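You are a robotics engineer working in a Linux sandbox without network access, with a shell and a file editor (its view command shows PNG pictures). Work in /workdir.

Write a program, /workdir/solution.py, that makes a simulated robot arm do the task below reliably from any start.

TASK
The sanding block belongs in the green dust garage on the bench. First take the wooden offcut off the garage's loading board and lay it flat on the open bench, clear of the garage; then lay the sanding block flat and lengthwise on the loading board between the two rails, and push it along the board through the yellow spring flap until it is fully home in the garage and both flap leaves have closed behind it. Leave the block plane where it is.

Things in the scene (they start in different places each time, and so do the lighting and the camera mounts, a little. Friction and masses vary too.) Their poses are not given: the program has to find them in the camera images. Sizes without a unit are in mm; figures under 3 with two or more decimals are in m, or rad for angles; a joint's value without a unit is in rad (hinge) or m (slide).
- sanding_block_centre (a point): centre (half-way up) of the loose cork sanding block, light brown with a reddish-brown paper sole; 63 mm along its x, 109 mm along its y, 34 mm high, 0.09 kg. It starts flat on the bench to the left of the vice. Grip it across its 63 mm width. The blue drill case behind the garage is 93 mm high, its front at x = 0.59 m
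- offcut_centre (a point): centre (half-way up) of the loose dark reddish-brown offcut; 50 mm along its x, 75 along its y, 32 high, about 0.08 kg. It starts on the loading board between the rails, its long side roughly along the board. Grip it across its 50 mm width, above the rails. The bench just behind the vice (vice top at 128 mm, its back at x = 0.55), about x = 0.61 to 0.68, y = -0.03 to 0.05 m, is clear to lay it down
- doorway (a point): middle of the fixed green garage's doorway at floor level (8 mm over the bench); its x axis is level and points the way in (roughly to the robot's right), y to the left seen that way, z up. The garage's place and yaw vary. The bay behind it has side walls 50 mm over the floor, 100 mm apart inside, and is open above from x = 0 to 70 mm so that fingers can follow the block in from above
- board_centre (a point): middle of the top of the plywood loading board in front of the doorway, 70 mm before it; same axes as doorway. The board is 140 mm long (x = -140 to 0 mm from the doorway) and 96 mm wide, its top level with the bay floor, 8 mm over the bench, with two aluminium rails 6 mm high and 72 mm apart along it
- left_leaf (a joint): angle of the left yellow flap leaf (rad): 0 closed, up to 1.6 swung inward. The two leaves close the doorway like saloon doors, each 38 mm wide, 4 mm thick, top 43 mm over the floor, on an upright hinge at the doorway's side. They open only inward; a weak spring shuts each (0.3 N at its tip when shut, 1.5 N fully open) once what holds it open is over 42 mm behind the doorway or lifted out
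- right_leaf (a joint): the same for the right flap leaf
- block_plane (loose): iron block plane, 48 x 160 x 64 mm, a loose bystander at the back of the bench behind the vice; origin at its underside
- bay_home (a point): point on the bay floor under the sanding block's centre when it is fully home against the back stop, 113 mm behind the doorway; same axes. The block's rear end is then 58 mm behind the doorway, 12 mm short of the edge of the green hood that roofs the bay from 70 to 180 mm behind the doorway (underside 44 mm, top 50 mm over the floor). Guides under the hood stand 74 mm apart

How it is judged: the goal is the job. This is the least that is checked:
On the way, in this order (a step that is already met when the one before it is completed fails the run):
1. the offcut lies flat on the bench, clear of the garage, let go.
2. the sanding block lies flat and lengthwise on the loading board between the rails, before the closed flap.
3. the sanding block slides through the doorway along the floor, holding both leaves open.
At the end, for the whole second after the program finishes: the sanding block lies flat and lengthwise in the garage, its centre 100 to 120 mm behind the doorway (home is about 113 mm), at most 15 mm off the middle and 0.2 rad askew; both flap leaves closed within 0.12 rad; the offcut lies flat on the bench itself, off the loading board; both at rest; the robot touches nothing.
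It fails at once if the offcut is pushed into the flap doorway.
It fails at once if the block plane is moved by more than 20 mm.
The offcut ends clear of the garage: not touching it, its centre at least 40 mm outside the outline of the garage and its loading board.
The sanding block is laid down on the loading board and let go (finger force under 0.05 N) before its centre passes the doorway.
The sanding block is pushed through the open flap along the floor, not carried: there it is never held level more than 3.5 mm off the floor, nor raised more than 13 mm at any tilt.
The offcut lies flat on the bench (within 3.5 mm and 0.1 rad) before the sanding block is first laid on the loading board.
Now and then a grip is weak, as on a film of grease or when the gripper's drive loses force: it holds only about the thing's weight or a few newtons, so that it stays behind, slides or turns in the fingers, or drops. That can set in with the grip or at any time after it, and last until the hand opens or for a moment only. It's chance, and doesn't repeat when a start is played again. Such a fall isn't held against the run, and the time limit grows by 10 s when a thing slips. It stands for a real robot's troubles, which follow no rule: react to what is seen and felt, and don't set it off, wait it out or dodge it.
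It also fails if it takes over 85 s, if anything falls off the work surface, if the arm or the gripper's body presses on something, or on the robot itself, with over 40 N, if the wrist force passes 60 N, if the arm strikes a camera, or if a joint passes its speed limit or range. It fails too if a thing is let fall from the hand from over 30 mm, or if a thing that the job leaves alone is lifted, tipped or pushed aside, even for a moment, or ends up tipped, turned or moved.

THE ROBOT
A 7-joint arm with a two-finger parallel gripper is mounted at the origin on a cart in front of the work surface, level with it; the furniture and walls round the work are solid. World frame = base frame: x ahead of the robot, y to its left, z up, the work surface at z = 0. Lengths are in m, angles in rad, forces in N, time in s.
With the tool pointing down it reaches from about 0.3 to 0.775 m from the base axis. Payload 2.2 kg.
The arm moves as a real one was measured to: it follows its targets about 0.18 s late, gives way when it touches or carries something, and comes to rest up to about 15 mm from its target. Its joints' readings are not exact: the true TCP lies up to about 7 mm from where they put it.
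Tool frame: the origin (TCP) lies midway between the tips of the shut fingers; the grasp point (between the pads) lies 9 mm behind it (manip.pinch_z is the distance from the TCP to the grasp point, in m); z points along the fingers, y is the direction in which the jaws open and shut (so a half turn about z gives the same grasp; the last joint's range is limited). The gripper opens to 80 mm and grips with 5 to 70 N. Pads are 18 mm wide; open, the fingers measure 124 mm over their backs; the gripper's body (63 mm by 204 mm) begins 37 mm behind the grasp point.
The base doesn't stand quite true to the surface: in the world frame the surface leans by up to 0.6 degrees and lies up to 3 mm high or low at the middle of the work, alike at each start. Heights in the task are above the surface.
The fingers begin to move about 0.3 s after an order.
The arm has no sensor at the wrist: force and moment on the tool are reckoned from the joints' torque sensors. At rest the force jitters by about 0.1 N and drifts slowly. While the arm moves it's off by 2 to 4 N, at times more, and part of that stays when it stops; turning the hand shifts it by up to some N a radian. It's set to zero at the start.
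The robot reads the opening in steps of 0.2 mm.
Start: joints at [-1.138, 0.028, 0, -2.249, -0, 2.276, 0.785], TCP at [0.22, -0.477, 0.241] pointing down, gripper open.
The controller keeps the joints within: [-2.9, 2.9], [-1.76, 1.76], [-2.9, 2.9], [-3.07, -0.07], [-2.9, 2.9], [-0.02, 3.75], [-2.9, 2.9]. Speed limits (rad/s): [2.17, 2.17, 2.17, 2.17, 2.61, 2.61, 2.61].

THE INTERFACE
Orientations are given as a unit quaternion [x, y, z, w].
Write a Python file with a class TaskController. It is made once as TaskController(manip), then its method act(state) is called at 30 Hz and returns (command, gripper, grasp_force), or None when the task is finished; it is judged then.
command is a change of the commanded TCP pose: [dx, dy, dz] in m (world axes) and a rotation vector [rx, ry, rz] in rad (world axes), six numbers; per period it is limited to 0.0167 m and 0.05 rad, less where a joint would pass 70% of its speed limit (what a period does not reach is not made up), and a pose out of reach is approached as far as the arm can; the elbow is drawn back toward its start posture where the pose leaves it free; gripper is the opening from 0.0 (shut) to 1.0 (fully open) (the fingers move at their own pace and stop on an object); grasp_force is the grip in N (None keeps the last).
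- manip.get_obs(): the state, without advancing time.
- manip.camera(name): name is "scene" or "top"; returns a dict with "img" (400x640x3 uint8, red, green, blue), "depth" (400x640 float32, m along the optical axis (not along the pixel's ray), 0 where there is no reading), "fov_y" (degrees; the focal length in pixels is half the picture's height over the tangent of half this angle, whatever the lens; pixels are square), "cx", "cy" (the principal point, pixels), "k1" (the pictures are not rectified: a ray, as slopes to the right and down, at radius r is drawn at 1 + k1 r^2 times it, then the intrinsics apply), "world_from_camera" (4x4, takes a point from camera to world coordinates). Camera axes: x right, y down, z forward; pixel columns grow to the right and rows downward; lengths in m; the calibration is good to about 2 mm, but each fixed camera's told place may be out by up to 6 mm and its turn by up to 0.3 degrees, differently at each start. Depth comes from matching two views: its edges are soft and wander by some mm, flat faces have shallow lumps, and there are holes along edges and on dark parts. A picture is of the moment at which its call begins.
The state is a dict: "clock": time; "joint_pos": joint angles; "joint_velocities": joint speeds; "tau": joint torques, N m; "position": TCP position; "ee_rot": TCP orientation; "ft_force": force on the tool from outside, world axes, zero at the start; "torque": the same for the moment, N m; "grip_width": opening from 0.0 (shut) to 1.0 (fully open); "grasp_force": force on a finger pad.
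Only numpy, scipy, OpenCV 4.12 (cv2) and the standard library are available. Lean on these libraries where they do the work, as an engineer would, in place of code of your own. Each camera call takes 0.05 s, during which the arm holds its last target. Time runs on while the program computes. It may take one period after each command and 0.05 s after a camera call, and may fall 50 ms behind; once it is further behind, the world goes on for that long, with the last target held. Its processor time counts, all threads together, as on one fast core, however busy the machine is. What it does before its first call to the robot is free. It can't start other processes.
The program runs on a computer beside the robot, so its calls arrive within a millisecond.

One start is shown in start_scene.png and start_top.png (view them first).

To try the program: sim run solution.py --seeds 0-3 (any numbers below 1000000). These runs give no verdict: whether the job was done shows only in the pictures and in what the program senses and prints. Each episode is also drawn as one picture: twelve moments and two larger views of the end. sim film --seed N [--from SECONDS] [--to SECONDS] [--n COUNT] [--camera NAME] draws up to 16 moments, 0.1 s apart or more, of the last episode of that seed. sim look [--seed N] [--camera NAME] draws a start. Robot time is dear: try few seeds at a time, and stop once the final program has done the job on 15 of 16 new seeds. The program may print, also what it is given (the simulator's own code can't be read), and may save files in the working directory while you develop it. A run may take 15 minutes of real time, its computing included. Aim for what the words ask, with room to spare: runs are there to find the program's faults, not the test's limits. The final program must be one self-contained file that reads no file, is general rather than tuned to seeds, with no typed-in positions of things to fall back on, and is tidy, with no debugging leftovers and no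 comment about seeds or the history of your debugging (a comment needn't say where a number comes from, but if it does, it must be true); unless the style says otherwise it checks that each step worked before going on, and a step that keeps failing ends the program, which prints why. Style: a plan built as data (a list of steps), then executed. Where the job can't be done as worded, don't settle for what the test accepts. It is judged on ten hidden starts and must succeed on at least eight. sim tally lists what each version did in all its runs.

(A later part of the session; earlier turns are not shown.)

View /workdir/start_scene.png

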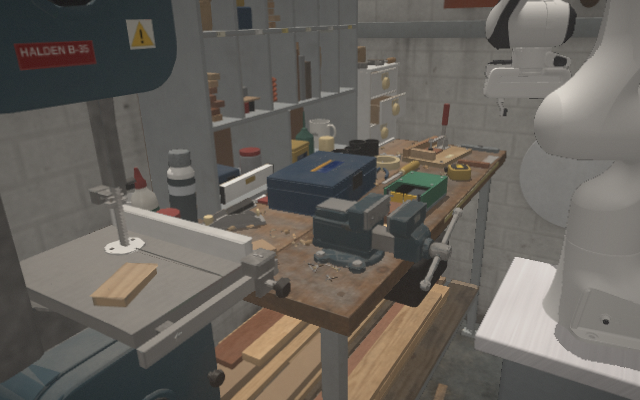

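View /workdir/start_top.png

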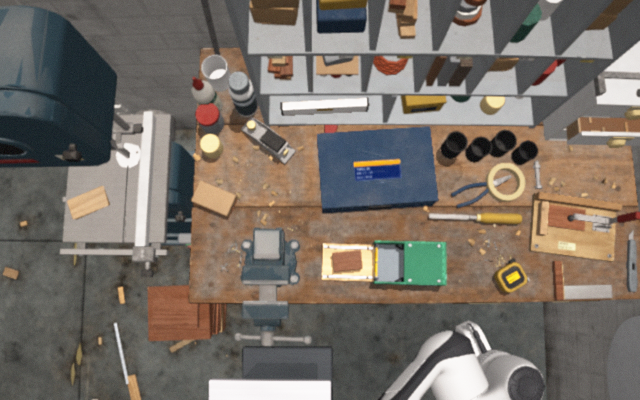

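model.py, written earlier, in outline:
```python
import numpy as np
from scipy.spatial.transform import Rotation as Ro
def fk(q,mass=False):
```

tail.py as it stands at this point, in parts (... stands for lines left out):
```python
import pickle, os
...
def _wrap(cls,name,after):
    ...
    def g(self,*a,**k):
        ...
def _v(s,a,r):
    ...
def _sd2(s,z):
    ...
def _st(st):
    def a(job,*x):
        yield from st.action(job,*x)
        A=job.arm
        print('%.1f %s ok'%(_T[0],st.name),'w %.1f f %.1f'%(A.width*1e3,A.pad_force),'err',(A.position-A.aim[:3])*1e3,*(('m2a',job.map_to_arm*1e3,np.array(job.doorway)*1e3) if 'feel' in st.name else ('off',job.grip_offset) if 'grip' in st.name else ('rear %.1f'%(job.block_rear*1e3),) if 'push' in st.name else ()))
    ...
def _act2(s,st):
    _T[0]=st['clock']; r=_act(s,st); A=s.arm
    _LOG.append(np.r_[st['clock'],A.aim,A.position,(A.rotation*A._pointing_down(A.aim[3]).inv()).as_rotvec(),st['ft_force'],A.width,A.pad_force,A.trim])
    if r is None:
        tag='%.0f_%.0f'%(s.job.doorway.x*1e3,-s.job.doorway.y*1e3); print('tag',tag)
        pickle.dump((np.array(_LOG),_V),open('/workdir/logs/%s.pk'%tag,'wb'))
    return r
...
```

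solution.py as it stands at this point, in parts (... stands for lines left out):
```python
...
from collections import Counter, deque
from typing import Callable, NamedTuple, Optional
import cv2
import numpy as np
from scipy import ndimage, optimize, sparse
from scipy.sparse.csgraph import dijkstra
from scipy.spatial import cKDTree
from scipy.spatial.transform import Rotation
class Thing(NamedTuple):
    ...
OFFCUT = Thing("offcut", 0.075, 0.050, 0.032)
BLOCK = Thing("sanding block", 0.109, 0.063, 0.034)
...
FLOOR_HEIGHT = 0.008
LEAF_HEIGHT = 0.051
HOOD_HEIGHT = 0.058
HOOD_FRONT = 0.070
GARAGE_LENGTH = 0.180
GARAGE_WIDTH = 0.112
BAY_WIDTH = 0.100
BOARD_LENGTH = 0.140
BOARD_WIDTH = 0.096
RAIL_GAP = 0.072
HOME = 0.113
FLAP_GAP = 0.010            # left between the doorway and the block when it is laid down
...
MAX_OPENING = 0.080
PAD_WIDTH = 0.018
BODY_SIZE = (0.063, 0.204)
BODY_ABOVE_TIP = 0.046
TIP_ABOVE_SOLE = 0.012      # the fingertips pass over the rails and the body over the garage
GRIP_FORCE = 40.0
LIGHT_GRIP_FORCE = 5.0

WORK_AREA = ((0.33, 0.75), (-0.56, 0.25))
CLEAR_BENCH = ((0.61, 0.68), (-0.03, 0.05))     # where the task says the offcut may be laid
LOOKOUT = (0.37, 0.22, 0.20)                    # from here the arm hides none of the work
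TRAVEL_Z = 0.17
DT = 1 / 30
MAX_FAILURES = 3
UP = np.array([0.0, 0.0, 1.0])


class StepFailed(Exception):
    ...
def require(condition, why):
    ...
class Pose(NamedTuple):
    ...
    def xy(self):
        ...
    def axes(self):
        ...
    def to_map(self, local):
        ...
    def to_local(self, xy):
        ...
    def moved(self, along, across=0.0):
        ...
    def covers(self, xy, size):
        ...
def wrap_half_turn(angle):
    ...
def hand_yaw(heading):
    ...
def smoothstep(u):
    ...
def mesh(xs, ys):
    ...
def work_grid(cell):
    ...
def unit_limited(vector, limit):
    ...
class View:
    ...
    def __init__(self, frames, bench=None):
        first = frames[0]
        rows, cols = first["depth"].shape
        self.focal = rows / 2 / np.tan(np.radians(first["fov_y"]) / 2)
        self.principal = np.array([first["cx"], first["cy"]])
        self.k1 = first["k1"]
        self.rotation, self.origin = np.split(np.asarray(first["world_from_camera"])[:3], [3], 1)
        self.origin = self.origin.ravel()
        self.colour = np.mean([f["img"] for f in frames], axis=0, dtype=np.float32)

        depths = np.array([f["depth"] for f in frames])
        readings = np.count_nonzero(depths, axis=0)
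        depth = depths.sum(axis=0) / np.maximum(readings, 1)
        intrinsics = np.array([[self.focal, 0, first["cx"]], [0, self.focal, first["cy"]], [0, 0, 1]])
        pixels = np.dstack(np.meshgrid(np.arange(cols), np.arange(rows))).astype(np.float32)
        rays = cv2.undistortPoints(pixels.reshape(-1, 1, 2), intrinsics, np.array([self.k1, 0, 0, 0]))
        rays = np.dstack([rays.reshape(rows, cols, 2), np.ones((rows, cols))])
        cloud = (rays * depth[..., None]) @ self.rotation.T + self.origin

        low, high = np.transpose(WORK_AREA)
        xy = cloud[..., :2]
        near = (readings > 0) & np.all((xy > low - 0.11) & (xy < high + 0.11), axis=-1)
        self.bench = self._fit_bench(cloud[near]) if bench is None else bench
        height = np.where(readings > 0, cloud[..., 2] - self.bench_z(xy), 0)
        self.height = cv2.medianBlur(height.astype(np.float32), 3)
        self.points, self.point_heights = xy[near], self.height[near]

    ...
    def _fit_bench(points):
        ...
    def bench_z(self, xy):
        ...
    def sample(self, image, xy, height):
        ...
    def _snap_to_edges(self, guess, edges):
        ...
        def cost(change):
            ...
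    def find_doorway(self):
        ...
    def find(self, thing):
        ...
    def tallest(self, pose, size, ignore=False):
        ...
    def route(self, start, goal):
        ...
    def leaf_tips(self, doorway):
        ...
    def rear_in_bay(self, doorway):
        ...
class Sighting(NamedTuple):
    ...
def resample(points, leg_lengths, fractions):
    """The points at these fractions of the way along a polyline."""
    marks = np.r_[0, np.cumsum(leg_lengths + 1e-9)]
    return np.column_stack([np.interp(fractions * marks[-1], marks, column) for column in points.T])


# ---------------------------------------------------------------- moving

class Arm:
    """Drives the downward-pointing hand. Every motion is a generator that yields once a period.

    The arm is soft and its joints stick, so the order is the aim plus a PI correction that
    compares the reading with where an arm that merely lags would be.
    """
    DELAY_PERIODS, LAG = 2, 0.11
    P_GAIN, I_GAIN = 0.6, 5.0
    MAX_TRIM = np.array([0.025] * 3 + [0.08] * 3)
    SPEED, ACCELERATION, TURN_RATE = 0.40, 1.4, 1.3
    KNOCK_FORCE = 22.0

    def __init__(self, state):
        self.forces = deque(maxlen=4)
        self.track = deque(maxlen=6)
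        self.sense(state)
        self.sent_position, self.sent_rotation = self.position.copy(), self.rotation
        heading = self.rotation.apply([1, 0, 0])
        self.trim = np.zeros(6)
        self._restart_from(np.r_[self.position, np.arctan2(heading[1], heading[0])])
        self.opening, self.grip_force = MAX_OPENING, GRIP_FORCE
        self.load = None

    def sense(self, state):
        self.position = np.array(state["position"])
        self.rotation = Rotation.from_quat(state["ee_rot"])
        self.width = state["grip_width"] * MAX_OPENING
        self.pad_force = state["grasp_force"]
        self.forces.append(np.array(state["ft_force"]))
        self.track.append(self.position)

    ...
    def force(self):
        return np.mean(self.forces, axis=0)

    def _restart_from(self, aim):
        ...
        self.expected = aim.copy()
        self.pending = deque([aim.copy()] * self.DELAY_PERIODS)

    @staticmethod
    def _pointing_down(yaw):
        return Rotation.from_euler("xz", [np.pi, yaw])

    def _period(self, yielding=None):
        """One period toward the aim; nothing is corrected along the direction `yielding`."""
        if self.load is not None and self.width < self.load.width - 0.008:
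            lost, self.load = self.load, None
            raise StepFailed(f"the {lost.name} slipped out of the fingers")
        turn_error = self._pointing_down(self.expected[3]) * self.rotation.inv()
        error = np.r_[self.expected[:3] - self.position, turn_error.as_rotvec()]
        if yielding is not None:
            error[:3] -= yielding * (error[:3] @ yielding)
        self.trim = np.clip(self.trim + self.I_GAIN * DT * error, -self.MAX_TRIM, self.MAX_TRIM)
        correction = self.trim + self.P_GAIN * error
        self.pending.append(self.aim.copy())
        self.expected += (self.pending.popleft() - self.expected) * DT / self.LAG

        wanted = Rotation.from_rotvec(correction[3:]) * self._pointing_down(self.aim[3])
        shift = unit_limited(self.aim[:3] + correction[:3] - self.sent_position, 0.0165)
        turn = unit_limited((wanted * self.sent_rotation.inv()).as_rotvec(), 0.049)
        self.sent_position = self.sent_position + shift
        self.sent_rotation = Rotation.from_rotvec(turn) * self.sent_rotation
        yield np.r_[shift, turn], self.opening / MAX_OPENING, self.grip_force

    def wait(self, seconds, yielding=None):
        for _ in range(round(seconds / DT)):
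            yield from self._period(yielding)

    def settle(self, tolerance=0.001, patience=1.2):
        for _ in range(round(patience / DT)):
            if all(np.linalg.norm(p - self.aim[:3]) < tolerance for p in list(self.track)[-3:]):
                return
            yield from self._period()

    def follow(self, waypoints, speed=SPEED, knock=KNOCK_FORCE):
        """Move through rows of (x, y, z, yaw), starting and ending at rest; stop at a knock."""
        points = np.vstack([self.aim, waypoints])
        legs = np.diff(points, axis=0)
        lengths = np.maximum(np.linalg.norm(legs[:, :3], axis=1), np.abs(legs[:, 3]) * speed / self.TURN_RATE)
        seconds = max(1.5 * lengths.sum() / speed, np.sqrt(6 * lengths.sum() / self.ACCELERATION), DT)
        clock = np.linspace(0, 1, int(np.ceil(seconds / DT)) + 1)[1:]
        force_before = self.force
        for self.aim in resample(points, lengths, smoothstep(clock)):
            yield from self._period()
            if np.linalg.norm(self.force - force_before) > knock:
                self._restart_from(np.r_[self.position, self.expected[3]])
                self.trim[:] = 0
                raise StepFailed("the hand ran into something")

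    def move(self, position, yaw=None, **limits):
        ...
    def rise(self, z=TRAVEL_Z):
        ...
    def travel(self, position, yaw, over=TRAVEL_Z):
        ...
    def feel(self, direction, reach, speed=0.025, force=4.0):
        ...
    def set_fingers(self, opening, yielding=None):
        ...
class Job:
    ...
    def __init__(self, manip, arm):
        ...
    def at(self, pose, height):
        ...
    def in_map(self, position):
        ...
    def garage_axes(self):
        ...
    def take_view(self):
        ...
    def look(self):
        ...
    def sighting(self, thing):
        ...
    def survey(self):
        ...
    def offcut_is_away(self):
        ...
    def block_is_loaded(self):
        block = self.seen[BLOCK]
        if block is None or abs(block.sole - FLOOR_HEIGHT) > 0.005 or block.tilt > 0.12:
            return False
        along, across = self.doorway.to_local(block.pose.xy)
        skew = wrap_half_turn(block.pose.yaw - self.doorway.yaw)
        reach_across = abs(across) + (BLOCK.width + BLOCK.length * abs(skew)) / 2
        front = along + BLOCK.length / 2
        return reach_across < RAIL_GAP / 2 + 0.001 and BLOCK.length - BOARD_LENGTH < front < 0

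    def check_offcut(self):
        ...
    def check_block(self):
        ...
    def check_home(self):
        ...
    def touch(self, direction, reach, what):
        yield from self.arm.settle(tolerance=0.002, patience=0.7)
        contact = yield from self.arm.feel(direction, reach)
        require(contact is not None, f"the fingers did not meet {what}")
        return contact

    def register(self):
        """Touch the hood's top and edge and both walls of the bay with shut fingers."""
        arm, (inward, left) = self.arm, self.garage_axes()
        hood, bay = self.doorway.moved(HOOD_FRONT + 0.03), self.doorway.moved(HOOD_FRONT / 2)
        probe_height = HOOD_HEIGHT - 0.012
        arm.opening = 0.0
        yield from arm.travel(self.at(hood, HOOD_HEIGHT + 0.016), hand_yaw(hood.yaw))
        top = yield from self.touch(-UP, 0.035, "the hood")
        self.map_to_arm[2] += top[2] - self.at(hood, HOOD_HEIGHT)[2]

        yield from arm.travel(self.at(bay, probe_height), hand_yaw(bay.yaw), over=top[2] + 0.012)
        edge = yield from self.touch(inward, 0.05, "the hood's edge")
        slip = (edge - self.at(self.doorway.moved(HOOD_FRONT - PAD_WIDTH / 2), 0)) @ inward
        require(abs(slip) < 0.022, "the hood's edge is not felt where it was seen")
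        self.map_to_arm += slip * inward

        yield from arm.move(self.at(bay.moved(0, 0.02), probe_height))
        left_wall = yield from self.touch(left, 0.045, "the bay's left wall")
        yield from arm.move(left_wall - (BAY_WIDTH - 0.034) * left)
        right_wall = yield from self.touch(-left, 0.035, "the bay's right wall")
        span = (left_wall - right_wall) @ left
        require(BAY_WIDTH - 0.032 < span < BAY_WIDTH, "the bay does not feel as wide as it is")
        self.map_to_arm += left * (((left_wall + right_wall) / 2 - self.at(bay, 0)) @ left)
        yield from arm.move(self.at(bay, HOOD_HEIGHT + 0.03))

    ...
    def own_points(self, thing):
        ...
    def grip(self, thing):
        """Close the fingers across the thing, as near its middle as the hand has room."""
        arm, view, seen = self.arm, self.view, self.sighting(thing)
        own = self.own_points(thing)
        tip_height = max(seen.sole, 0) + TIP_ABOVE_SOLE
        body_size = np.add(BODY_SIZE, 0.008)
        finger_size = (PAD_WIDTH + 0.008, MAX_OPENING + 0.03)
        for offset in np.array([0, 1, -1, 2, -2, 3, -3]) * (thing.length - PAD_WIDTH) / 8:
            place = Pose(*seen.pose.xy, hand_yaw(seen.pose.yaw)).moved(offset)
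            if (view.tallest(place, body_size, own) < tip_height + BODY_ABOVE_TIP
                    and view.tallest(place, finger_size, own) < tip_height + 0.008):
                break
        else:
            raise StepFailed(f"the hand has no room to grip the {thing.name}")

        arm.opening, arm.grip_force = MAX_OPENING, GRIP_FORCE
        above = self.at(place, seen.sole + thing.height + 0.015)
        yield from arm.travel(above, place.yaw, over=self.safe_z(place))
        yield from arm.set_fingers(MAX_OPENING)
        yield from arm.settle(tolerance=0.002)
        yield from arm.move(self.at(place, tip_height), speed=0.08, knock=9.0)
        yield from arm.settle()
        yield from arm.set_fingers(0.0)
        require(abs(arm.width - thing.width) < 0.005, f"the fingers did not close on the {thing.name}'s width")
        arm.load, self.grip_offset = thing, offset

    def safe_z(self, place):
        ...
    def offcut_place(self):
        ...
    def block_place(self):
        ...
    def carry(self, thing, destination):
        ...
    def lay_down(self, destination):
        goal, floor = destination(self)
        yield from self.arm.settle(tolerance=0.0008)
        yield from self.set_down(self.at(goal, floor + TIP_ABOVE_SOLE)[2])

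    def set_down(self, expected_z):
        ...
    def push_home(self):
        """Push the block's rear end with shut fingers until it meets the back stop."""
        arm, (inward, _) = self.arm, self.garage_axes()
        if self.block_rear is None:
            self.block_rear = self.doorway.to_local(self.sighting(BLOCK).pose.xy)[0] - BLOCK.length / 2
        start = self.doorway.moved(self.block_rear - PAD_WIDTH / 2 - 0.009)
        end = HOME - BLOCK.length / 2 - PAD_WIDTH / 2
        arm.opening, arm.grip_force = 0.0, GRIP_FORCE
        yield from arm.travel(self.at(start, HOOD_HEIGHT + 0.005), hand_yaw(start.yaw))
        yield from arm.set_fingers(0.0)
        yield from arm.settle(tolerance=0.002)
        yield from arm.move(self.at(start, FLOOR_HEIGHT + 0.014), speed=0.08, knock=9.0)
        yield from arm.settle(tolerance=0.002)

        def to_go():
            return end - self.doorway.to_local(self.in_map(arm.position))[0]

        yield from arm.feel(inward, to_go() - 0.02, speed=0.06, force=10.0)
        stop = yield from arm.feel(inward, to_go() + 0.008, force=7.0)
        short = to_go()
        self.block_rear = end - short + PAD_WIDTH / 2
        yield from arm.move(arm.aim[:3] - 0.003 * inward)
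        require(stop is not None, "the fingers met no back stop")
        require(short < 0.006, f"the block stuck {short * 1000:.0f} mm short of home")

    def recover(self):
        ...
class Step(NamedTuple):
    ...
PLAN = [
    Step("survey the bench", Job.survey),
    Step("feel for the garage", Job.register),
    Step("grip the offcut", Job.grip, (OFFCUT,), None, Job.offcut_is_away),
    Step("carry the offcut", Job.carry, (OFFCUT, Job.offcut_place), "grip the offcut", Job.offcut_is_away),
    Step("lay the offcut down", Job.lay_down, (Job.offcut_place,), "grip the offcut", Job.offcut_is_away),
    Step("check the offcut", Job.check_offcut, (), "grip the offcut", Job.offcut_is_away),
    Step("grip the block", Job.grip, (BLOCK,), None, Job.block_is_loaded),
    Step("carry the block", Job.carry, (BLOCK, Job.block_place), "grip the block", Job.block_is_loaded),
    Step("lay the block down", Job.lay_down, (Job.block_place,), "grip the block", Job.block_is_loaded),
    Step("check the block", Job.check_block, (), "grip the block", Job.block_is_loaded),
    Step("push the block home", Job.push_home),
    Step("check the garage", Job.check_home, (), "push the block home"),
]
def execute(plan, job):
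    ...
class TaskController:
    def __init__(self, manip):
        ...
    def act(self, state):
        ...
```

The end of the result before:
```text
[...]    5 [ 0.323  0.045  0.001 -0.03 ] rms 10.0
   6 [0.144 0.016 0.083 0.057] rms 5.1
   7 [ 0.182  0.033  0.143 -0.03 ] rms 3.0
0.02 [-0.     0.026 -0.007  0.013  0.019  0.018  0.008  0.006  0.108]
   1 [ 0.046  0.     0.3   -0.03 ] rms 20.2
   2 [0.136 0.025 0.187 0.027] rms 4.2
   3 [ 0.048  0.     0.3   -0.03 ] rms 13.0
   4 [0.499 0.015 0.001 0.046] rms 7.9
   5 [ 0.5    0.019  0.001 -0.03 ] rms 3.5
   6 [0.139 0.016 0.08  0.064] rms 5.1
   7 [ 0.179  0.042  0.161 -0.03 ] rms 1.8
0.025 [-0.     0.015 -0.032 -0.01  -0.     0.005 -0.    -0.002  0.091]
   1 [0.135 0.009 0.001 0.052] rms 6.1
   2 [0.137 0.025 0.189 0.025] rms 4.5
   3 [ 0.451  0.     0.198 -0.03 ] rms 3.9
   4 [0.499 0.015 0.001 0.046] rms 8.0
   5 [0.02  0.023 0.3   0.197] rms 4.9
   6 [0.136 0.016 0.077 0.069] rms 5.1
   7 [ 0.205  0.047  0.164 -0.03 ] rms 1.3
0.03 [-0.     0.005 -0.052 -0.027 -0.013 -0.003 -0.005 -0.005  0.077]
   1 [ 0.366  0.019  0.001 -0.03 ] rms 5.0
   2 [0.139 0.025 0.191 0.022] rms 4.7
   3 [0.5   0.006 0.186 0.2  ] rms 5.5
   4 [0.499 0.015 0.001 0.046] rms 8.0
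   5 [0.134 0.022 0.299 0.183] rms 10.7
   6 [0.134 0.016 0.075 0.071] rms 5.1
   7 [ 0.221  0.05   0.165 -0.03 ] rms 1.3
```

```bash
cd /workdir; cat > fit2.py <<'E'
import os; os.environ['OMP_NUM_THREADS']='1'; os.environ['OPENBLAS_NUM_THREADS']='1'
from model import *
from scipy.optimize import least_squares
from multiprocessing import Pool
np.set_printoptions(precision=3,suppress=True,linewidth=200)
L=np.load('dyn.npy'); Qm=L[:,14:21]
K=[fk(q,True) for q in Qm]
def tgt(rate):
    q=Q0.copy(); out=[]
    for r,k in zip(L,K):
        Rc=Ro.from_rotvec(r[7:10]).inv().as_matrix()@k[1]
        for k in range(2):
            pp,RR,J=fk(q); Jp=np.linalg.pinv(J)
            q=q+Jp@np.r_[r[1:4]-pp,Ro.from_matrix(Rc@RR.T).as_rotvec()]+(k==0)*rate*(np.eye(7)-Jp@J)@(-q*np.eye(7)[2])
        out.append(q)
    return np.array(out)
TG=[tgt(.02),tgt(.03)]
ok=((L[:,0]<12.35)|(L[:,0]>14.3))
P0=np.r_[750,15,37,2, 40,30,50,25,35,25,10, 4,6,5,5,3,2,1, 1,2,1,2,.8,.6,.5, .2,.03,.5]
def unpack(P): return np.diag([P[0]]*3+[P[1]]*3),np.diag([P[2]]*3+[P[3]]*3),np.diag(P[4:11]),np.diag(P[11:18]),P[18:25],P[25],P[26]
def step(q,v,u,M,Kk,D,f,h):
    A=M+h*D+h*h*Kk; b=M@v+h*Kk@(u-q); w=np.abs(v)+.004
    for _ in range(2):
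        v=np.linalg.solve(A+np.diag(h*f/w),b); w=np.abs(v)+.0005
    return q+h*v,v
def res(x):
    P=P0*np.exp(x); Kx,Dx,Kq,Dq,f,arm,d=unpack(P); qc=TG[0]+(TG[1]-TG[0])*P[27]
    n=4;h=1/30/n; t=np.arange(len(qc))/30
    U=np.column_stack([np.interp(np.arange(len(qc)*n)*h-d,t,c) for c in qc.T]); q=Qm[0]; v=np.zeros(7); o=[]
    for i,(p,R,J,M) in enumerate(K):
        if not ok[i] : q=Qm[i]; v=(Qm[i+1]-Qm[i-1])*15
        o.append(np.r_[J[:3]@(q-Qm[i]),.2*J[3:]@(q-Qm[i])]); Kk=J.T@Kx@J+Kq; D=J.T@Dx@J+Dq; M=M+arm*np.eye(7)
        for k in range(n): q,v=step(q,v,U[i*n+k],M,Kk,D,f,h)
    return np.r_[1e3*np.ravel(o),1.5*x]
if __name__=='__main__':
    pool=Pool(4)
    def jac(x):
        R=pool.map(res,[x]+[x+.02*e for e in np.eye(len(x))]); return np.array([(r-R[0])/.02 for r in R[1:]]).T
    print(np.sqrt(np.mean(res(P0*0)**2)))
    r=least_squares(res,P0*0,jac,max_nfev=30); P=P0*np.exp(r.x); print(np.sqrt(np.mean(r.fun**2))); print(P[:4],P[4:11],P[11:18],P[18:25],P[25:],sep='\n'); np.save('P.npy',P)
E
time python3 fit2.py
```

```text
5.912412963644523
0.6694421773525363
[277.591  22.33   18.795   3.548]
[88.191 43.68  41.571 27.882 34.326 43.129 11.061]
[19.799  8.813  4.864  9.141  4.803  5.328  1.219]
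[0.471 1.27  0.68  1.257 1.369 0.827 1.141]
[0.147 0.066 0.945]

real	0m15.802s
user	0m48.906s
sys	0m0.210s
```

```bash
cd /workdir; python3 - <<'E'
s=open('solution.py').read()
a=s.index("class Arm:"); b=s.index("    def __init__(self, state):")
s=s[:a]+'''def jacobian(joints):
    """The tool's twist per joint speed, from the arm's link dimensions (modified DH)."""
    links = zip((0, 0, 0, 0.0825, -0.0825, 0, 0.088), (0.333, 0, 0.316, 0, 0.384, 0, 0.219), (0, -1, 1, 1, -1, 1, 1))
    frame, frames = np.eye(4), []
    for angle, (a, d, twist) in zip(joints, links):
        c, s, straight = np.cos(angle), np.sin(angle), 1 - abs(twist)
        frame = frame @ [[c, -s, 0, a], [s * straight, c * straight, -twist, -twist * d],
                         [s * twist, c * twist, straight, straight * d], [0, 0, 0, 1]]
        frames.append(frame[:3])
    axes, origins = np.array(frames)[..., 2], np.array(frames)[..., 3]
    return np.hstack([np.cross(axes, origins[-1] - origins), axes]).T


class Arm:
    """Drives the downward-pointing hand. Every motion is a generator that yields once a period.

    The arm is soft and its joints stick. So each joint is ordered a little past the aim, by most
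    of its dead band, and a slow trim takes out what is left: the difference between the reading
    and where an arm that merely lags would be.
    """
    DEAD_BAND = np.array([0.006, 0.014, 0.008, 0.018, 0.015, 0.010, 0.02])
    DEAD_BAND_RAMP = 0.005
    DELAY_PERIODS, LAG = 2, 0.11
    TRIM_GAIN = 3.0
    MAX_TRIM_RATE = 0.008
    MAX_TRIM = np.array([0.015] * 3 + [0.05] * 3)
    SPEED, ACCELERATION, TURN_RATE = 0.40, 1.4, 1.3
    KNOCK_FORCE = 22.0

'''+s[b:]
s=s.replace('''        self.width = state["grip_width"]''','''        self.joints = state["joint_pos"]
        self.width = state["grip_width"]''')
a=s.index("        turn_error = self._pointing"); b=s.index("        self.pending.append")
s=s[:a]+'''        error = self._error_from(self.expected)
        if yielding is not None:
            error[:3] -= yielding * (error[:3] @ yielding)
        rate_limit = self.MAX_TRIM_RATE * np.array([1, 1, 1, 4, 4, 4])
        self.trim += np.clip(self.TRIM_GAIN * error, -rate_limit, rate_limit) * DT
        self.trim = np.clip(self.trim, -self.MAX_TRIM, self.MAX_TRIM)
        twists = jacobian(self.joints)
        joints_to_go = np.linalg.pinv(twists) @ self._error_from(self.aim)
        correction = self.trim + twists @ (self.DEAD_BAND * np.tanh(joints_to_go / self.DEAD_BAND_RAMP))
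'''+s[b:]
s=s.replace('''    def _period(self''','''    def _error_from(self, target):
        turn = self._pointing_down(target[3]) * self.rotation.inv()
        return np.r_[target[:3] - self.position, turn.as_rotvec()]

    def _period(self''')
open('solution.py','w').write(s)
E
cat > tune.py <<'E'
from fit2 import *
import solution as S, sys
from collections import deque
P=np.load('P.npy')
def run(par,fs,verbose=False):
    A=S.Arm; A.DEAD_BAND=par[:7]; A.DEAD_BAND_RAMP,A.TRIM_GAIN,A.MAX_TRIM_RATE,A.LAG=par[7:11]
    Kx,Dx,Kq,Dq,f,arm,d=unpack(P); f=f*fs
    q=np.array([-.6,.1,0,-2.2,0,2.3,-1.4]); p=np.array([.45,-.3,.17]); R=A._pointing_down(1.6)
    for _ in range(10): q=ik(q,p,R.as_matrix())
    v=q*0; qc=q.copy(); buf=deque([qc]*8)
    def state():
        pp,RR,J,M=fk(q,True); return dict(position=pp,ee_rot=Ro.from_matrix(RR).as_quat(),joint_pos=q,grip_width=1,grasp_force=0,ft_force=np.zeros(3)),J,M
    st,J,M=state(); a=A(st); cost=[]; mode=[None]
    def prog():
        for xy,z,yaw in (((.45,-.2),.045,1.5),((.645,.01),.035,0),((.55,.16),.05,1.8)):
            mode[0]=None
            yield from a.travel([*xy,z],yaw); mode[0]='s'; yield from a.wait(.7); mode[0]='d'
            for i in range(30):
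                a.aim[2]-=.025/30; yield from a._period(-S.UP)
            a._restart_from(np.r_[a.aim[:2],a.position[2],yaw]); mode[0]='l'
            if yaw==1.5:
                yield from a.wait(.2)
                yield from a.move(a.aim[:3]+[.03,0,0]); yield from a.wait(.5)
                yield from a.move(a.aim[:3]+[-.06,0,0]); yield from a.wait(.5)
    k=0;last=None
    for cmd,_,_ in prog():
        p=p+cmd[:3]; R=Ro.from_rotvec(cmd[3:])*R; qc=ik(qc,p,R.as_matrix()); Kk=J.T@Kx@J+Kq; D=J.T@Dx@J+Dq; M=M+arm*np.eye(7)
        for i in range(4): buf.append(qc); q,v=step(q,v,buf.popleft(),M,Kk,D,f,1/120)
        st,J,M=state(); a.sense(st); e=-a._error_from(a.aim)*1e3; m=mode[0]; k=k+1 if m==last else 0; last=m
        if m=='s': cost+=[2*min(e[2],0),*(e[:3]*(1 if k>10 else .0)),*e[:2]*.3,*e[3:]*.1*(k>10)]
        if m=='d': cost+=[*e[:2]*1.5,*e[3:]*.15]
        if m=='l': cost+=[e[1]*.5,e[2]*.7,.7*max(a.position[0]*1e3-480,0),.7*max(420-a.position[0]*1e3,0)]
        if verbose and m and k%3==0: print(m,e.round(1))
    return np.array(cost)
FS=[np.ones(7),np.full(7,.7),np.full(7,1.3)]
def c(par): return np.mean([np.mean(run(par,f)**2) for f in FS])**.5
if __name__=='__main__':
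    p0=np.r_[0.006, 0.014, 0.008, 0.018, 0.015, 0.010, 0.02,.005,3,.008,.11]
    print(c(p0)); pool=Pool(4); m=np.log(p0); sd=np.full(11,.4); rng=np.random.default_rng(0)
    for it in range(14):
        X=m+sd*rng.standard_normal((32,11)); C=np.array(pool.map(c,np.exp(X))); E=X[np.argsort(C)[:8]]; m=E.mean(0); sd=.6*sd+.4*E.std(0)+.015; print(C.min(),np.median(C),np.exp(m).round(4).tolist(),flush=True)
    np.save('par.npy',np.exp(m)); run(np.exp(m),FS[0],True)
E
time python3 tune.py
```

```text
2.1119425358996207
1.492306962643189 2.8544094740545107 [0.0059, 0.0118, 0.0083, 0.0175, 0.0137, 0.0086, 0.0199, 0.0052, 3.278, 0.0062, 0.13]
1.4117107237235451 2.3389707974517298 [0.0069, 0.0101, 0.0096, 0.0167, 0.0154, 0.0071, 0.0185, 0.0053, 3.1588, 0.0058, 0.1514]
1.370910150637023 1.9291723290331253 [0.0069, 0.0092, 0.0088, 0.0155, 0.0127, 0.0069, 0.0207, 0.0055, 3.422, 0.007, 0.1793]
1.2944116870423537 1.9285917256942662 [0.0081, 0.0102, 0.0093, 0.0133, 0.0111, 0.0056, 0.0222, 0.0061, 3.372, 0.0072, 0.2146]
1.238920144619363 1.6531200753121738 [0.0081, 0.012, 0.0088, 0.0129, 0.0115, 0.0074, 0.0207, 0.0072, 3.6725, 0.0089, 0.2239]
1.2072669463800032 1.6788796668776107 [0.0079, 0.011, 0.0073, 0.0145, 0.0103, 0.0092, 0.0167, 0.0079, 3.8855, 0.0097, 0.1955]
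1.1737985944068976 1.4304480410223177 [0.0078, 0.0124, 0.0065, 0.0146, 0.0109, 0.0089, 0.015, 0.0073, 3.9173, 0.0108, 0.1931]
1.0798711297427404 1.4014556988980633 [0.0065, 0.0133, 0.0053, 0.0151, 0.0133, 0.0104, 0.0153, 0.0073, 3.6903, 0.0103, 0.1866]
1.0799148496087374 1.388185853164674 [0.0067, 0.0134, 0.0042, 0.0157, 0.0106, 0.0129, 0.0134, 0.0079, 4.335, 0.0121, 0.187]
1.0679021339901291 1.327359829942616 [0.0084, 0.013, 0.0033, 0.0162, 0.0133, 0.0122, 0.015, 0.0083, 4.6126, 0.0124, 0.1809]
1.1003428337044 1.3151543482168728 [0.008, 0.0139, 0.0031, 0.017, 0.0167, 0.0132, 0.0156, 0.0084, 4.805, 0.0143, 0.1844]
1.0576061496439795 1.2748521974307299 [0.0068, 0.0148, 0.0035, 0.0181, 0.0159, 0.0131, 0.0137, 0.0084, 4.8218, 0.0144, 0.1863]
1.0269423652112384 1.2609850759535735 [0.0059, 0.0153, 0.0037, 0.0186, 0.0196, 0.0143, 0.0133, 0.0093, 3.7567, 0.0131, 0.1857]
1.0209683199691737 1.1369569813874028 [0.0069, 0.0156, 0.0034, 0.0183, 0.017, 0.0151, 0.0196, 0.0101, 3.7856, 0.0128, 0.1821]
s [ -6.3   0.8  19.9  -4.8 -11.9  -0.8]
s [-5.8  2.1  6.6 -0.8 -6.   1.8]
s [-4.6  1.9  1.1  1.9 -0.6  2.2]
s [-3.1  0.8  0.5  2.3  1.2  1.7]
s [-0.7 -0.8  2.1  0.6 -0.8  1. ]
s [ 1.  -1.8  3.3 -0.8 -2.8  0.9]
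s [ 0.7 -1.5  3.1 -0.4 -0.9  1.3]
d [ 0.5 -1.   3.5  0.1  0.9  1.9]
d [ 0.3 -0.7  5.6  0.3  2.   2.3]
d [-0.3 -0.3  6.9  1.   4.2  2.5]
d [-1.   0.   7.7  1.9  6.8  2.4]
d [-1.2  0.1  8.5  1.6  6.7  2.2]
d [-0.7 -0.1  9.4  0.3  4.   2. ]
d [-0.1 -0.4 10.  -1.1  0.7  1.8]
d [ 0.4 -0.5 10.5 -2.2 -1.8  1.7]
d [ 0.7 -0.6 10.7 -2.6 -3.   1.5]
d [ 0.8 -0.5 10.8 -2.6 -3.   1.4]
l [ 0.7 -0.4 -0.8 -2.2 -2.4  1.2]
l [ 0.1 -0.2 -2.1 -1.1  0.3  1. ]
l [-0.9 -0.2 -1.2 -0.4  2.3  0.7]
l [-8.2 -0.6  0.7 -1.5  0.1  0.5]
l [-17.2  -0.7   2.3  -1.8  -0.    1.8]
l [-19.6   0.2   4.7  -1.5   1.3   2.9]
l [-11.9   1.2   6.7  -2.    0.6   2.4]
l [-5.   1.6  7.  -2.6 -1.2  1.6]
l [-0.7  0.6  5.9 -3.6 -4.2  1.6]
l [ 1.1 -0.3  4.2 -3.4 -4.1  1. ]
l [ 0.1 -0.1  1.4 -1.5  0.1  0.2]
l [ 1.2  0.3 -1.2  0.5  4.8 -0.4]
l [12.   0.  -1.8  1.   5.8 -1.4]
l [26.2 -1.4 -2.1  1.   5.7 -5.4]
l [ 35.2  -3.   -3.2   1.2   5.9 -13.3]
l [ 34.4  -3.5  -4.5   1.6   6.7 -21. ]
l [ 23.3  -3.1  -5.    1.8   6.9 -21.6]
l [ 12.5  -2.   -3.9   1.1   5.1 -17.2]
l [  6.1  -0.7  -1.6  -0.4   1.7 -12.3]
l [ 2.4  0.7  0.7 -1.4 -0.5 -8.1]
l [-0.3  2.1  1.6 -0.7  0.7 -4.8]
s [-2.3 -5.7  7.4 -6.  -0.8  8.8]
s [  0.4  -5.1   0.1  -5.  -10.7   5.3]
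s [  1.7  -4.5  -0.4  -4.2 -12.    3.1]
s [  3.7  -3.9   2.   -3.5 -14.7   2. ]
s [  3.3  -3.    3.5  -2.7 -10.1   1.6]
s [ 1.7 -2.1  3.  -2.  -2.5  1.7]
s [ 1.4 -1.1  2.9 -1.3 -1.1  1.9]
d [ 1.3 -0.4  3.7 -0.8 -1.1  1.9]
d [ 1.3 -0.   6.2 -0.4 -0.9  1.6]
d [ 1.   0.2  8.  -0.1  0.1  1.2]
d [0.4 0.3 9.  0.1 1.9 0.8]
d [-0.   0.4  9.7  0.3  2.7  0.5]
d [-0.   0.5 10.4  0.5  1.4  0.1]
d [ 0.2  0.6 11.1  0.7 -0.9 -0.2]
d [ 0.4  0.7 11.8  0.9 -3.  -0.5]
d [ 0.5  0.7 12.5  1.  -4.1 -0.7]
d [ 0.4  0.7 13.   1.1 -4.3 -1. ]
s [ -1.3  -2.2  16.8   7.9  -8.6 -13.2]
s [-1.3 -0.1  5.8  7.7 -5.7 -9.3]
s [-0.9  1.6  1.9  5.8 -2.4 -4.7]
s [-0.3  2.   1.9  3.4 -1.5 -1.4]
s [ 0.7  1.3  2.6  0.9 -1.4 -0.2]
s [ 1.1 -0.   2.7 -1.2 -1.2 -0.3]
s [ 1.2 -1.   2.6 -2.9 -0.9 -0.2]
d [ 1.2 -1.1  3.4 -3.7 -0.8  0.7]
d [ 1.  -0.6  5.8 -4.2 -0.6  2.1]
d [ 0.6 -0.1  7.8 -4.7  0.2  3.4]
d [-0.1  0.   9.  -5.4  2.1  4. ]
d [-0.6 -0.1  9.8 -5.8  3.6  3.5]
d [-0.5 -0.2 10.6 -5.1  3.   2.4]
d [-0.1 -0.2 11.3 -3.8  0.8  1.3]
d [ 0.3  0.  11.8 -2.2 -1.6  0.5]
d [ 0.6  0.3 12.3 -1.  -3.3  0.3]
d [ 0.7  0.5 12.6 -0.3 -4.1  0.2]

real	2m32.049s
user	9m55.098s
sys	0m0.131s
```

```bash
cd /workdir; python3 - <<'E'
s=open('solution.py').read()
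s=s.replace("""        correction = self.trim + twists @ (self.DEAD_BAND * np.tanh(joints_to_go / self.DEAD_BAND_RAMP))
""","""        lead = self.DEAD_BAND * np.tanh(joints_to_go / self.DEAD_BAND_RAMP) + self.JOINT_GAIN * joints_to_go
        correction = self.trim + twists @ lead
""").replace("    DEAD_BAND_RAMP = 0.005\n","    DEAD_BAND_RAMP = 0.005\n    JOINT_GAIN = 0\n")
open('solution.py','w').write(s)
s=open('tune.py').read()
s=s.replace("=par[7:11]","=par[7:11]; A.JOINT_GAIN=np.array([par[11],par[12],par[11],par[13],0,par[14],par[15]])")
s=s.replace("p0=np.r_[0.006, 0.014, 0.008, 0.018, 0.015, 0.010, 0.02,.005,3,.008,.11]","p0=np.r_[np.load('par.npy'),.1,.05,.3,.05,.2]").replace("np.full(11,.4)","np.r_[np.full(11,.2),np.full(5,.6)]").replace("(32,11)","(32,16)").replace("np.save('par.npy'","np.save('par2.npy'")
open('tune.py','w').write(s)
E
python3 tune.py | head -52
```

```text
1.5781382107368898
1.1159511681706984 1.5822231961715527 [0.0065, 0.0183, 0.0031, 0.0202, 0.0176, 0.0158, 0.0178, 0.0101, 4.0396, 0.0138, 0.1738, 0.1648, 0.0442, 0.1312, 0.0323, 0.1903]
1.0375967087268831 1.3183910551903328 [0.0063, 0.0186, 0.0035, 0.0205, 0.018, 0.0143, 0.0172, 0.0097, 3.9895, 0.0133, 0.1711, 0.1544, 0.04, 0.0959, 0.0293, 0.1663]
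1.0480864882898735 1.2988001388251202 [0.006, 0.0197, 0.0034, 0.022, 0.0187, 0.0128, 0.02, 0.0096, 3.6369, 0.0132, 0.1727, 0.1354, 0.0436, 0.1078, 0.0319, 0.1696]
0.9994001081338463 1.2902979483827322 [0.0061, 0.0185, 0.0036, 0.0216, 0.0205, 0.0126, 0.0191, 0.009, 3.8541, 0.0127, 0.1718, 0.1177, 0.0673, 0.0893, 0.0301, 0.1976]
1.0663477130503554 1.247741580272164 [0.0066, 0.0187, 0.0032, 0.0221, 0.0193, 0.0123, 0.0173, 0.0082, 4.3306, 0.0127, 0.1698, 0.1363, 0.0612, 0.0752, 0.0249, 0.1983]
1.0209618889611973 1.2995427607693926 [0.0065, 0.0188, 0.0033, 0.0217, 0.0174, 0.0116, 0.0157, 0.0082, 4.4723, 0.013, 0.1752, 0.1624, 0.0581, 0.0747, 0.0279, 0.2302]
1.0055480500103553 1.2715011157393667 [0.0061, 0.0193, 0.0034, 0.0206, 0.0196, 0.0115, 0.016, 0.0092, 4.7014, 0.0139, 0.1731, 0.1377, 0.0567, 0.0607, 0.0271, 0.2617]
1.0030953428812166 1.1669209369151787 [0.0059, 0.0176, 0.0033, 0.0207, 0.0197, 0.011, 0.0158, 0.0086, 4.7682, 0.0138, 0.1694, 0.1524, 0.054, 0.0674, 0.0247, 0.246]
0.9621353778065664 1.133912868617212 [0.0057, 0.0187, 0.0033, 0.0224, 0.0199, 0.0122, 0.0167, 0.0086, 4.5731, 0.0122, 0.1699, 0.1027, 0.0519, 0.0624, 0.0288, 0.183]
0.990512523450923 1.1084743295418016 [0.0048, 0.0202, 0.0037, 0.0233, 0.0184, 0.0127, 0.0159, 0.0083, 4.4733, 0.0117, 0.169, 0.0988, 0.0451, 0.0627, 0.0295, 0.2283]
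0.980330964355227 1.1237816279940804 [0.0042, 0.0191, 0.0034, 0.0232, 0.0192, 0.0128, 0.0159, 0.0081, 4.0253, 0.0117, 0.172, 0.0719, 0.0557, 0.0491, 0.0321, 0.2467]
0.9564603537764418 1.1191201231414891 [0.0042, 0.0182, 0.004, 0.0227, 0.0224, 0.0125, 0.0166, 0.0086, 3.8805, 0.0098, 0.1751, 0.0669, 0.0612, 0.05, 0.0374, 0.2031]
0.9833082189895566 1.1269714085741223 [0.0038, 0.0195, 0.0027, 0.0233, 0.0258, 0.0129, 0.0165, 0.0093, 4.0531, 0.0097, 0.1796, 0.0901, 0.0557, 0.0426, 0.037, 0.2009]
0.9377001222366593 1.1076052214431338 [0.004, 0.0194, 0.0034, 0.0257, 0.0251, 0.0129, 0.0182, 0.0089, 4.1414, 0.0093, 0.1767, 0.1056, 0.0716, 0.0488, 0.0476, 0.1907]
s [ -2.8   0.1  19.5  -6.2 -17.    3. ]
s [ -2.1   1.    6.8  -2.4 -11.7   4.4]
s [-1.   0.5  1.8  0.2 -6.9  4.3]
s [-0.  -0.3  1.6  0.8 -4.6  3.7]
s [ 0.6 -0.9  2.2  1.1 -2.5  3.2]
s [ 0.  -0.8  2.   1.8  0.6  3. ]
s [-0.2 -0.6  1.9  1.8  1.8  3.1]
d [-0.2 -0.5  2.7  1.5  2.2  3.1]
d [-0.2 -0.3  5.1  1.2  2.7  2.9]
d [-0.5 -0.1  6.9  1.4  4.   2.7]
d [-0.9  0.1  8.2  1.6  5.2  2.3]
d [-0.6  0.   9.3  0.7  3.5  1.9]
d [ 0.1 -0.2 10.3 -0.9  0.1  1.5]
d [ 0.8 -0.5 11.  -2.1 -2.8  1.2]
d [ 1.1 -0.5 11.4 -2.7 -4.1  0.9]
d [ 1.1 -0.5 11.5 -2.5 -3.8  0.7]
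d [ 0.9 -0.3 11.4 -1.9 -2.7  0.4]
l [ 0.6 -0.2 -0.8 -1.4 -1.5  0.2]
l [ 0.1  0.  -1.9 -0.4  0.8 -0.1]
l [-0.4 -0.2 -0.1 -0.4  1.5 -0.4]
l [-7.4 -0.7  2.6 -2.  -1.7 -0.5]
l [-16.3  -1.    4.3  -2.8  -3.2   0.3]
l [-18.5  -0.3   6.4  -2.6  -2.3   0.5]
l [-10.8   0.7   7.9  -2.5  -2.1  -0.4]
l [-4.2  1.2  7.7 -2.4 -2.1 -0.3]
l [-0.1  0.5  6.7 -3.2 -4.5  0.5]
l [ 1.4 -0.2  5.1 -3.  -4.3  0.1]
l [-0.1  0.3  2.2 -0.6  0.9 -0.4]
l [ 0.8  0.9 -0.8  1.8  6.6 -0.8]
l [10.9  1.  -1.9  2.9  9.  -1.6]
l [23.2  0.4 -2.5  4.2 12.1 -5.4]
l [ 31.1  -0.6  -2.5   4.5  12.8 -12.9]
l [ 30.   -1.5  -2.5   3.9  11.8 -18.1]
l [ 18.7  -1.8  -2.1   2.7  10.  -15.9]
l [  7.9  -1.4  -0.9   1.2   6.8 -11.7]
l [ 2.  -0.2  0.8 -0.7  2.6 -9.2]
l [-1.2  1.3  1.4 -1.1  1.3 -7.2]
```

```bash
cd /workdir; python3 - <<'E'
s=open('solution.py').read()
def R(a,b):
    global s
    assert a in s,a
    s=s.replace(a,b)
R("""        lead = self.DEAD_BAND * np.tanh(joints_to_go / self.DEAD_BAND_RAMP) + self.JOINT_GAIN * joints_to_go
        correction = self.trim + twists @ lead
""","""        correction = self.trim + twists @ (self.DEAD_BAND * np.tanh(joints_to_go / self.DEAD_BAND_RAMP))
""")
R("    DEAD_BAND_RAMP = 0.005\n    JOINT_GAIN = 0\n","    DEAD_BAND_RAMP = 0.009\n")
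R("[0.006, 0.014, 0.008, 0.018, 0.015, 0.010, 0.02]","[0.006, 0.017, 0.004, 0.021, 0.019, 0.013, 0.018]")
R("2, 0.11","2, 0.18");R("TRIM_GAIN = 3.0","TRIM_GAIN = 4.0");R("MAX_TRIM_RATE = 0.008","MAX_TRIM_RATE = np.array([0.011] * 3 + [0.044] * 3)")
R("""        rate_limit = self.MAX_TRIM_RATE * np.array([1, 1, 1, 4, 4, 4])
""","");R("-rate_limit, rate_limit","-self.MAX_TRIM_RATE, self.MAX_TRIM_RATE")
R("KNOCK_FORCE = 22.0","KNOCK_FORCE = 16.0")
R("self.forces = deque(maxlen=4)","self.forces = deque(maxlen=16)")
R("""        return np.mean(self.forces, axis=0)
""","""        return np.mean(list(self.forces)[-4:], axis=0)

    @property
    def jolt(self):
        \"\"\"The change of force over the last half second, which leaves out the reading's drift.\"\"\"
        return np.linalg.norm(self.force - np.mean(list(self.forces)[:4], axis=0))
""")
R("""        force_before = self.force
        for self.aim""","""        self.forces = deque(list(self.forces)[-4:], self.forces.maxlen)
        for self.aim""")
R("np.linalg.norm(self.force - force_before) > knock","self.jolt > knock")
R("""        self.points, self.point_heights = xy[near], self.height[near]""","""        near &= self.height < TRAVEL_Z      # anything higher over the work is the robot itself
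        self.points, self.point_heights = xy[near], self.height[near]""")
R("(0.37, 0.22, 0.20)","(0.34, 0.25, 0.20)")
R("""    def settle(self, tolerance=0.001, patience=1.2):
        for _ in range(round(patience / DT)):
            if all(np.linalg.norm(p - self.aim[:3]) < tolerance for p in list(self.track)[-3:]):
""","""    def settle(self, tolerance=0.002, patience=0.8):
        \"\"\"Wait until the hand stays near the aim; up and down it may be off by twice as much.\"\"\"
        for _ in range(round(patience / DT)):
            misses = (np.array(self.track)[-3:] - self.aim[:3]) * (1, 1, 0.5)
            if np.linalg.norm(misses, axis=1).max() < tolerance:
""")
R("settle(tolerance=0.002, patience=0.7)","settle(tolerance=0.003)")
R("settle(tolerance=0.002)","settle()")
R("settle(tolerance=0.0008)","settle(tolerance=0.0015)")
R("HOOD_HEIGHT - 0.012","HOOD_HEIGHT - 0.015");R("HOOD_HEIGHT + 0.016","HOOD_HEIGHT + 0.018")
R("""        if block is None or abs(block.sole - FLOOR_HEIGHT) > 0.005 or block.tilt > 0.12:
            return False
""","""        if block is None:
            return False
        if abs(block.sole - FLOOR_HEIGHT) + block.tilt * BLOCK.width / 2 > 0.0045:    # rides on a rail
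            return False
""")
R("""        if self.load is not None and self.width < self.load.width - 0.008:""","""        if self.load is not None and (self.width < self.load.width - 0.008 or max(self.pad_forces) < 0.1):""")
R("""        self.pad_force = state["grasp_force"]""","""        self.pad_forces.append(state["grasp_force"])""")
R("""        self.track = deque(maxlen=6)
""","""        self.track = deque(maxlen=6)
        self.pad_forces = deque(maxlen=9)
""")
R("bay.moved(0, 0.02), probe_height))","bay.moved(0, 0.02), probe_height), speed=0.1)")
R("(BAY_WIDTH - 0.034) * left)","(BAY_WIDTH - 0.040) * left, speed=0.1)")
R("BAY_WIDTH - 0.032 < span","BAY_WIDTH - 0.038 < span")
open('solution.py','w').write(s)
s=open('tail.py').read()
R("A.pad_force","A.pad_forces[-1]")
R("print('tag',tag)","print('tag',tag); LL=np.array(_LOG); j=np.linalg.norm(LL[3:,11:14]-LL[:-3,11:14],axis=1); print('jumps',[(round(LL[i+3,0],1),round(j[i])) for i in np.argsort(-j)[:4]])")
R("np.set_printoptions(","np.set_printoptions(legacy='1.25',")
open('tail.py','w').write(s)
E
cat solution.py tail.py > dev.py; sim run dev.py --seeds 1-3
```

```text
seed 1: ran (56.35 s, 1.58 s of it while the program computed)
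  peaks (forces smoothed over 0.04 s; joint_speed as a share of its limit): {'wrist_N': 9.47, 'joint_speed': 0.47}
  printed:
       see offcut [ 430.4 -168.4] 1.643 sole 6.9 tilt 0.029
       see sanding block [560.3 157.5] 1.598 sole 0.1 tilt 0.022
    0.4 survey the bench ok w 80.0 f 0.0 err [-0. -0.  0.]
       feel 5.8 [-0. -0. -1.] hit [ 453.1 -346.2   59.7] F [-7.1 10.9  5.3]
       feel 9.2 [ 0.1 -1.   0. ] hit [ 449.7 -318.8   45.5] F [-5.2 14.2  3.1]
       feel 11.4 [1.  0.1 0. ] hit [ 485.8 -288.7   44.1] F [-8.5  9.3  1.3]
       feel 13.3 [-1.  -0.1 -0. ] hit [ 417.9 -296.    43.8] F [-0.1 11.5 -1.7]
    13.8 feel for the garage ok w 0.5 f 0.0 err [-1.4 -7.8 -1.2] m2a [  6.4 -11.4   4.1] [  441.6  -246.2 -1460.5]
    17.8 grip the offcut ok w 49.5 f 40.0 err [ 0.8 -0.5 -0.8] off 0.0
    21.4 carry the offcut ok w 49.5 f 40.0 err [-0.2 -2.9 19.3]
       setdown exp z 11.5 err [0.8 0.  0.6]
       feel 23.4 [-0. -0. -1.] hit [652.5  -1.2  11.6] F [2.5 6.5 3. ]
    24.1 lay the offcut down ok w 78.8 f 0.0 err [ 0.2 -0.2 -0.4]
       see offcut [642.9   5.7] 3.124 sole -1.4 tilt 0.059 loc [-228.2  227.8] skew 1.443
       see sanding block [560.5 157.4] 1.596 sole -0.0 tilt 0.042 loc [-388.   162.7] skew -0.085
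    28.0 check the offcut ok w 80.0 f 0.0 err [ 0.2 -2.6  0.7]
    32.1 grip the block ok w 62.6 f 39.9 err [1.7 0.7 1.1] off 0.0
    35.5 carry the block ok w 62.6 f 39.9 err [ 4.3  6.5 24.3]
       setdown exp z 21.5 err [ 0.2  1.  -0.5]
       feel 37.5 [-0. -0. -1.] hit [ 442.  -194.2   22.8] F [-3.7 11.4  3.8]
    38.1 lay the block down ok w 78.8 f 0.0 err [-0.1 -0.4 -0.3]
       see offcut [643.    5.8] 3.128 sole -2.0 tilt 0.075 loc [-228.3  228. ] skew 1.447
       see sanding block [ 436.2 -176.9] 1.687 sole 7.8 tilt 0.031 loc [-69.5   2.3] skew 0.006
    41.9 check the block ok w 80.0 f 0.0 err [-0.  -3.7  0.6]
       feel 49.1 [ 0.1 -1.   0. ] none [ 451.3 -288.8   23. ] F [-4.3 10.8  0.9]
       feel 50.4 [ 0.1 -1.   0. ] hit [ 452.8 -307.1   23.2] F [-8.  17.6  5.3]
    50.6 push the block home ok w 0.5 f 0.1 err [-0.  -2.5 -0.3] rear 58.7
       see offcut [642.9   5.7] 3.127 sole -1.9 tilt 0.099 loc [-228.2  227.9] skew 1.446
       rear 0.054500000000000035 [0. 0.]
    54.7 check the garage ok w 0.5 f 0.0 err [-0.3 -3.   0.5]
    Done: the block is home and the flap is shut.
    tag 442_246
    jumps [(6.0, 11), (50.6, 11), (13.1, 10), (6.0, 10)]
seed 2: ran (55.89 s, 1.52 s of it while the program computed)
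  peaks (forces smoothed over 0.04 s; joint_speed as a share of its limit): {'wrist_N': 8.33, 'joint_speed': 0.53}
  printed:
       see offcut [ 449.7 -235.1] 1.316 sole 7.3 tilt 0.042
       see sanding block [516.6 158.2] 1.291 sole 0.7 tilt 0.058
    0.4 survey the bench ok w 80.0 f 0.0 err [-0.  0. -0.]
       feel 5.6 [-0. -0. -1.] hit [ 433.1 -400.3   60.2] F [-5.7  3.7  7.5]
       feel 9.0 [-0.1 -1.   0. ] hit [ 436.  -367.8   44.8] F [-1.7  6.1  0.2]
       feel 10.6 [ 1.  -0.1  0. ] hit [ 470.5 -345.3   44.5] F [-7.8  0.8  0.1]
       feel 12.4 [-1.   0.1 -0. ] hit [ 402.9 -337.7   43.6] F [ 2.5  1.3 -2.3]
    12.9 feel for the garage ok w 0.5 f 0.0 err [-3.9 -7.  -0.4] m2a [-2.4 -6.8 -1.3] [  442.6  -300.1 -1669.8]
    17.0 grip the offcut ok w 49.5 f 39.9 err [ 0.6 -0.3 -0.6] off 0.0
    20.4 carry the offcut ok w 49.5 f 39.9 err [ 0.2 -4.5 18.9]
       setdown exp z 12.6 err [ 0.8 -0.7  0.8]
       feel 22.4 [-0. -0. -1.] hit [643.8   3.2  11.9] F [-0.4  1.4  2.6]
    23.1 lay the offcut down ok w 78.8 f 0.0 err [ 0.3 -0.2 -0.3]
       see offcut [645.3   7.3] -0.013 sole 0.3 tilt 0.058 loc [-325.9  171.4] skew -1.485
       see sanding block [516.7 158.4] 1.293 sole 0.1 tilt 0.035 loc [-463.6   28.4] skew -0.179
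    27.0 check the offcut ok w 80.0 f 0.0 err [ 0.1 -2.7  0.7]
    31.1 grip the block ok w 62.6 f 39.9 err [1.  0.3 0. ] off 0.0
    34.8 carry the block ok w 62.6 f 39.9 err [ 2.2  9.7 24. ]
       setdown exp z 21.7 err [ 0.6  2.3 -0.6]
       feel 36.8 [-0. -0. -1.] hit [ 447.5 -243.5   23.1] F [-3.7  2.   6.1]
    37.3 lay the block down ok w 78.8 f 0.0 err [ 0.2 -0.6  0. ]
       see offcut [645.3   7.2] -0.014 sole 0.3 tilt 0.060 loc [-325.8  171.4] skew -1.485
       see sanding block [ 448.4 -231.4] 1.480 sole 8.1 tilt 0.024 loc [-69.   -0.9] skew 0.009
    41.3 check the block ok w 80.0 f 0.0 err [-0.1 -3.6  0.8]
       feel 48.6 [-0.1 -1.   0. ] none [ 436.9 -336.8   23.2] F [-2.4  2.1 -0. ]
       feel 49.9 [-0.1 -1.   0. ] hit [ 434.8 -356.2   23.7] F [-3.7  9.3  2.6]
    50.0 push the block home ok w 0.5 f 0.0 err [-0.5 -2.4  0.1] rear 58.6
       see offcut [645.3   7.2] -0.013 sole -0.0 tilt 0.091 loc [-325.9  171.3] skew -1.485
       rear 0.055000000000000035 [0. 0.]
    54.3 check the garage ok w 0.5 f 0.0 err [-0.2 -2.8  0.6]
    Done: the block is home and the flap is shut.
    tag 443_300
    jumps [(49.6, 16), (36.7, 13), (5.6, 12), (5.5, 11)]
seed 3: ran (55.82 s, 1.48 s of it while the program computed)
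  peaks (forces smoothed over 0.04 s; joint_speed as a share of its limit): {'wrist_N': 11.78, 'joint_speed': 0.51}
  printed:
       see offcut [ 430.5 -226.4] 1.474 sole 8.0 tilt 0.023
       see sanding block [600.  146.6] 1.581 sole 0.6 tilt 0.023
    0.4 survey the bench ok w 80.0 f 0.0 err [ 0.  0. -0.]
       feel 5.7 [-0. -0. -1.] hit [ 435.6 -413.5   60.3] F [-3.  -1.   5.4]
       feel 8.7 [ 0. -1.  0.] hit [ 433.6 -372.5   45.1] F [-3.5  2.  -2.2]
       feel 10.4 [1. 0. 0.] hit [ 469.2 -344.4   43.1] F [-8.  -2.2 -2. ]
       feel 12.2 [-1. -0. -0.] hit [ 401.7 -345.3   42.8] F [ 1.6 -1.8 -4.9]
    12.7 feel for the garage ok w 0.5 f 0.0 err [-2.2 -7.  -0.9] m2a [ 1.9  1.1 -0.7] [  432.8  -312.6 -1548.6]
    16.3 grip the offcut ok w 49.5 f 40.0 err [ 0.9 -0.7 -0.5] off 0.0
    19.8 carry the offcut ok w 49.5 f 40.0 err [-0.3 -4.3 16.8]
       setdown exp z 8.9 err [ 1.8 -0.2  1.2]
       feel 21.7 [-0. -0. -1.] hit [647.7  11.3  11.7] F [-2.7 -1.1  0.4]
    22.4 lay the offcut down ok w 78.8 f 0.0 err [ 0.3 -0.3 -0.4]
       see offcut [637.6   9.3] -0.001 sole 0.0 tilt 0.028 loc [-317.2  211.9] skew 1.548
       see sanding block [599.8 140.8] 1.585 sole 0.6 tilt 0.025 loc [-449.6  177. ] skew -0.008
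    26.3 check the offcut ok w 80.0 f 0.0 err [ 0.4 -2.6  0.5]
    30.5 grip the block ok w 62.6 f 40.0 err [1.7 0.7 1.1] off 0.0
    34.1 carry the block ok w 62.6 f 40.0 err [ 3.8 10.7 22.5]
       setdown exp z 20.7 err [ 1.1  2.  -0.1]
       feel 36.2 [-0. -0. -1.] hit [ 433.6 -247.3   19.9] F [-4.9 -2.4  2.1]
    36.8 lay the block down ok w 78.8 f 0.0 err [-0.  -0.4 -0.1]
       see offcut [637.6   9.4] -0.005 sole 0.1 tilt 0.010 loc [-317.3  211.9] skew 1.544
       see sanding block [ 429.8 -240.2] 1.599 sole 8.2 tilt 0.024 loc [-72.4  -1.4] skew 0.006
    40.8 check the block ok w 80.0 f 0.0 err [-0.2 -3.4  0.7]
       feel 48.2 [ 0. -1.  0.] none [ 435.2 -342.1   21.7] F [-2.9 -1.4 -2.3]
       feel 49.8 [ 0. -1.  0.] hit [ 434.8 -361.2   22.2] F [-5.1  5.8  3.5]
    49.9 push the block home ok w 0.5 f 0.7 err [-0.5 -2.4 -0. ] rear 58.8
       see offcut [637.5   9.4] -0.002 sole 0.6 tilt 0.044 loc [-317.3  211.7] skew 1.547
       rear 0.055000000000000035 [-1.5  0. ]
    54.2 check the garage ok w 0.5 f 0.0 err [-0.4 -2.8  0.4]
    Done: the block is home and the flap is shut.
    tag 433_313
    jumps [(5.6, 14), (8.5, 13), (50.0, 11), (12.1, 11)]
seed 1 drawn, picture: /workdir/pics/film_14_1.png
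seed 2 drawn, picture: /workdir/pics/film_14_2.png
seed 3 drawn, picture: /workdir/pics/film_14_3.png
3 run
```

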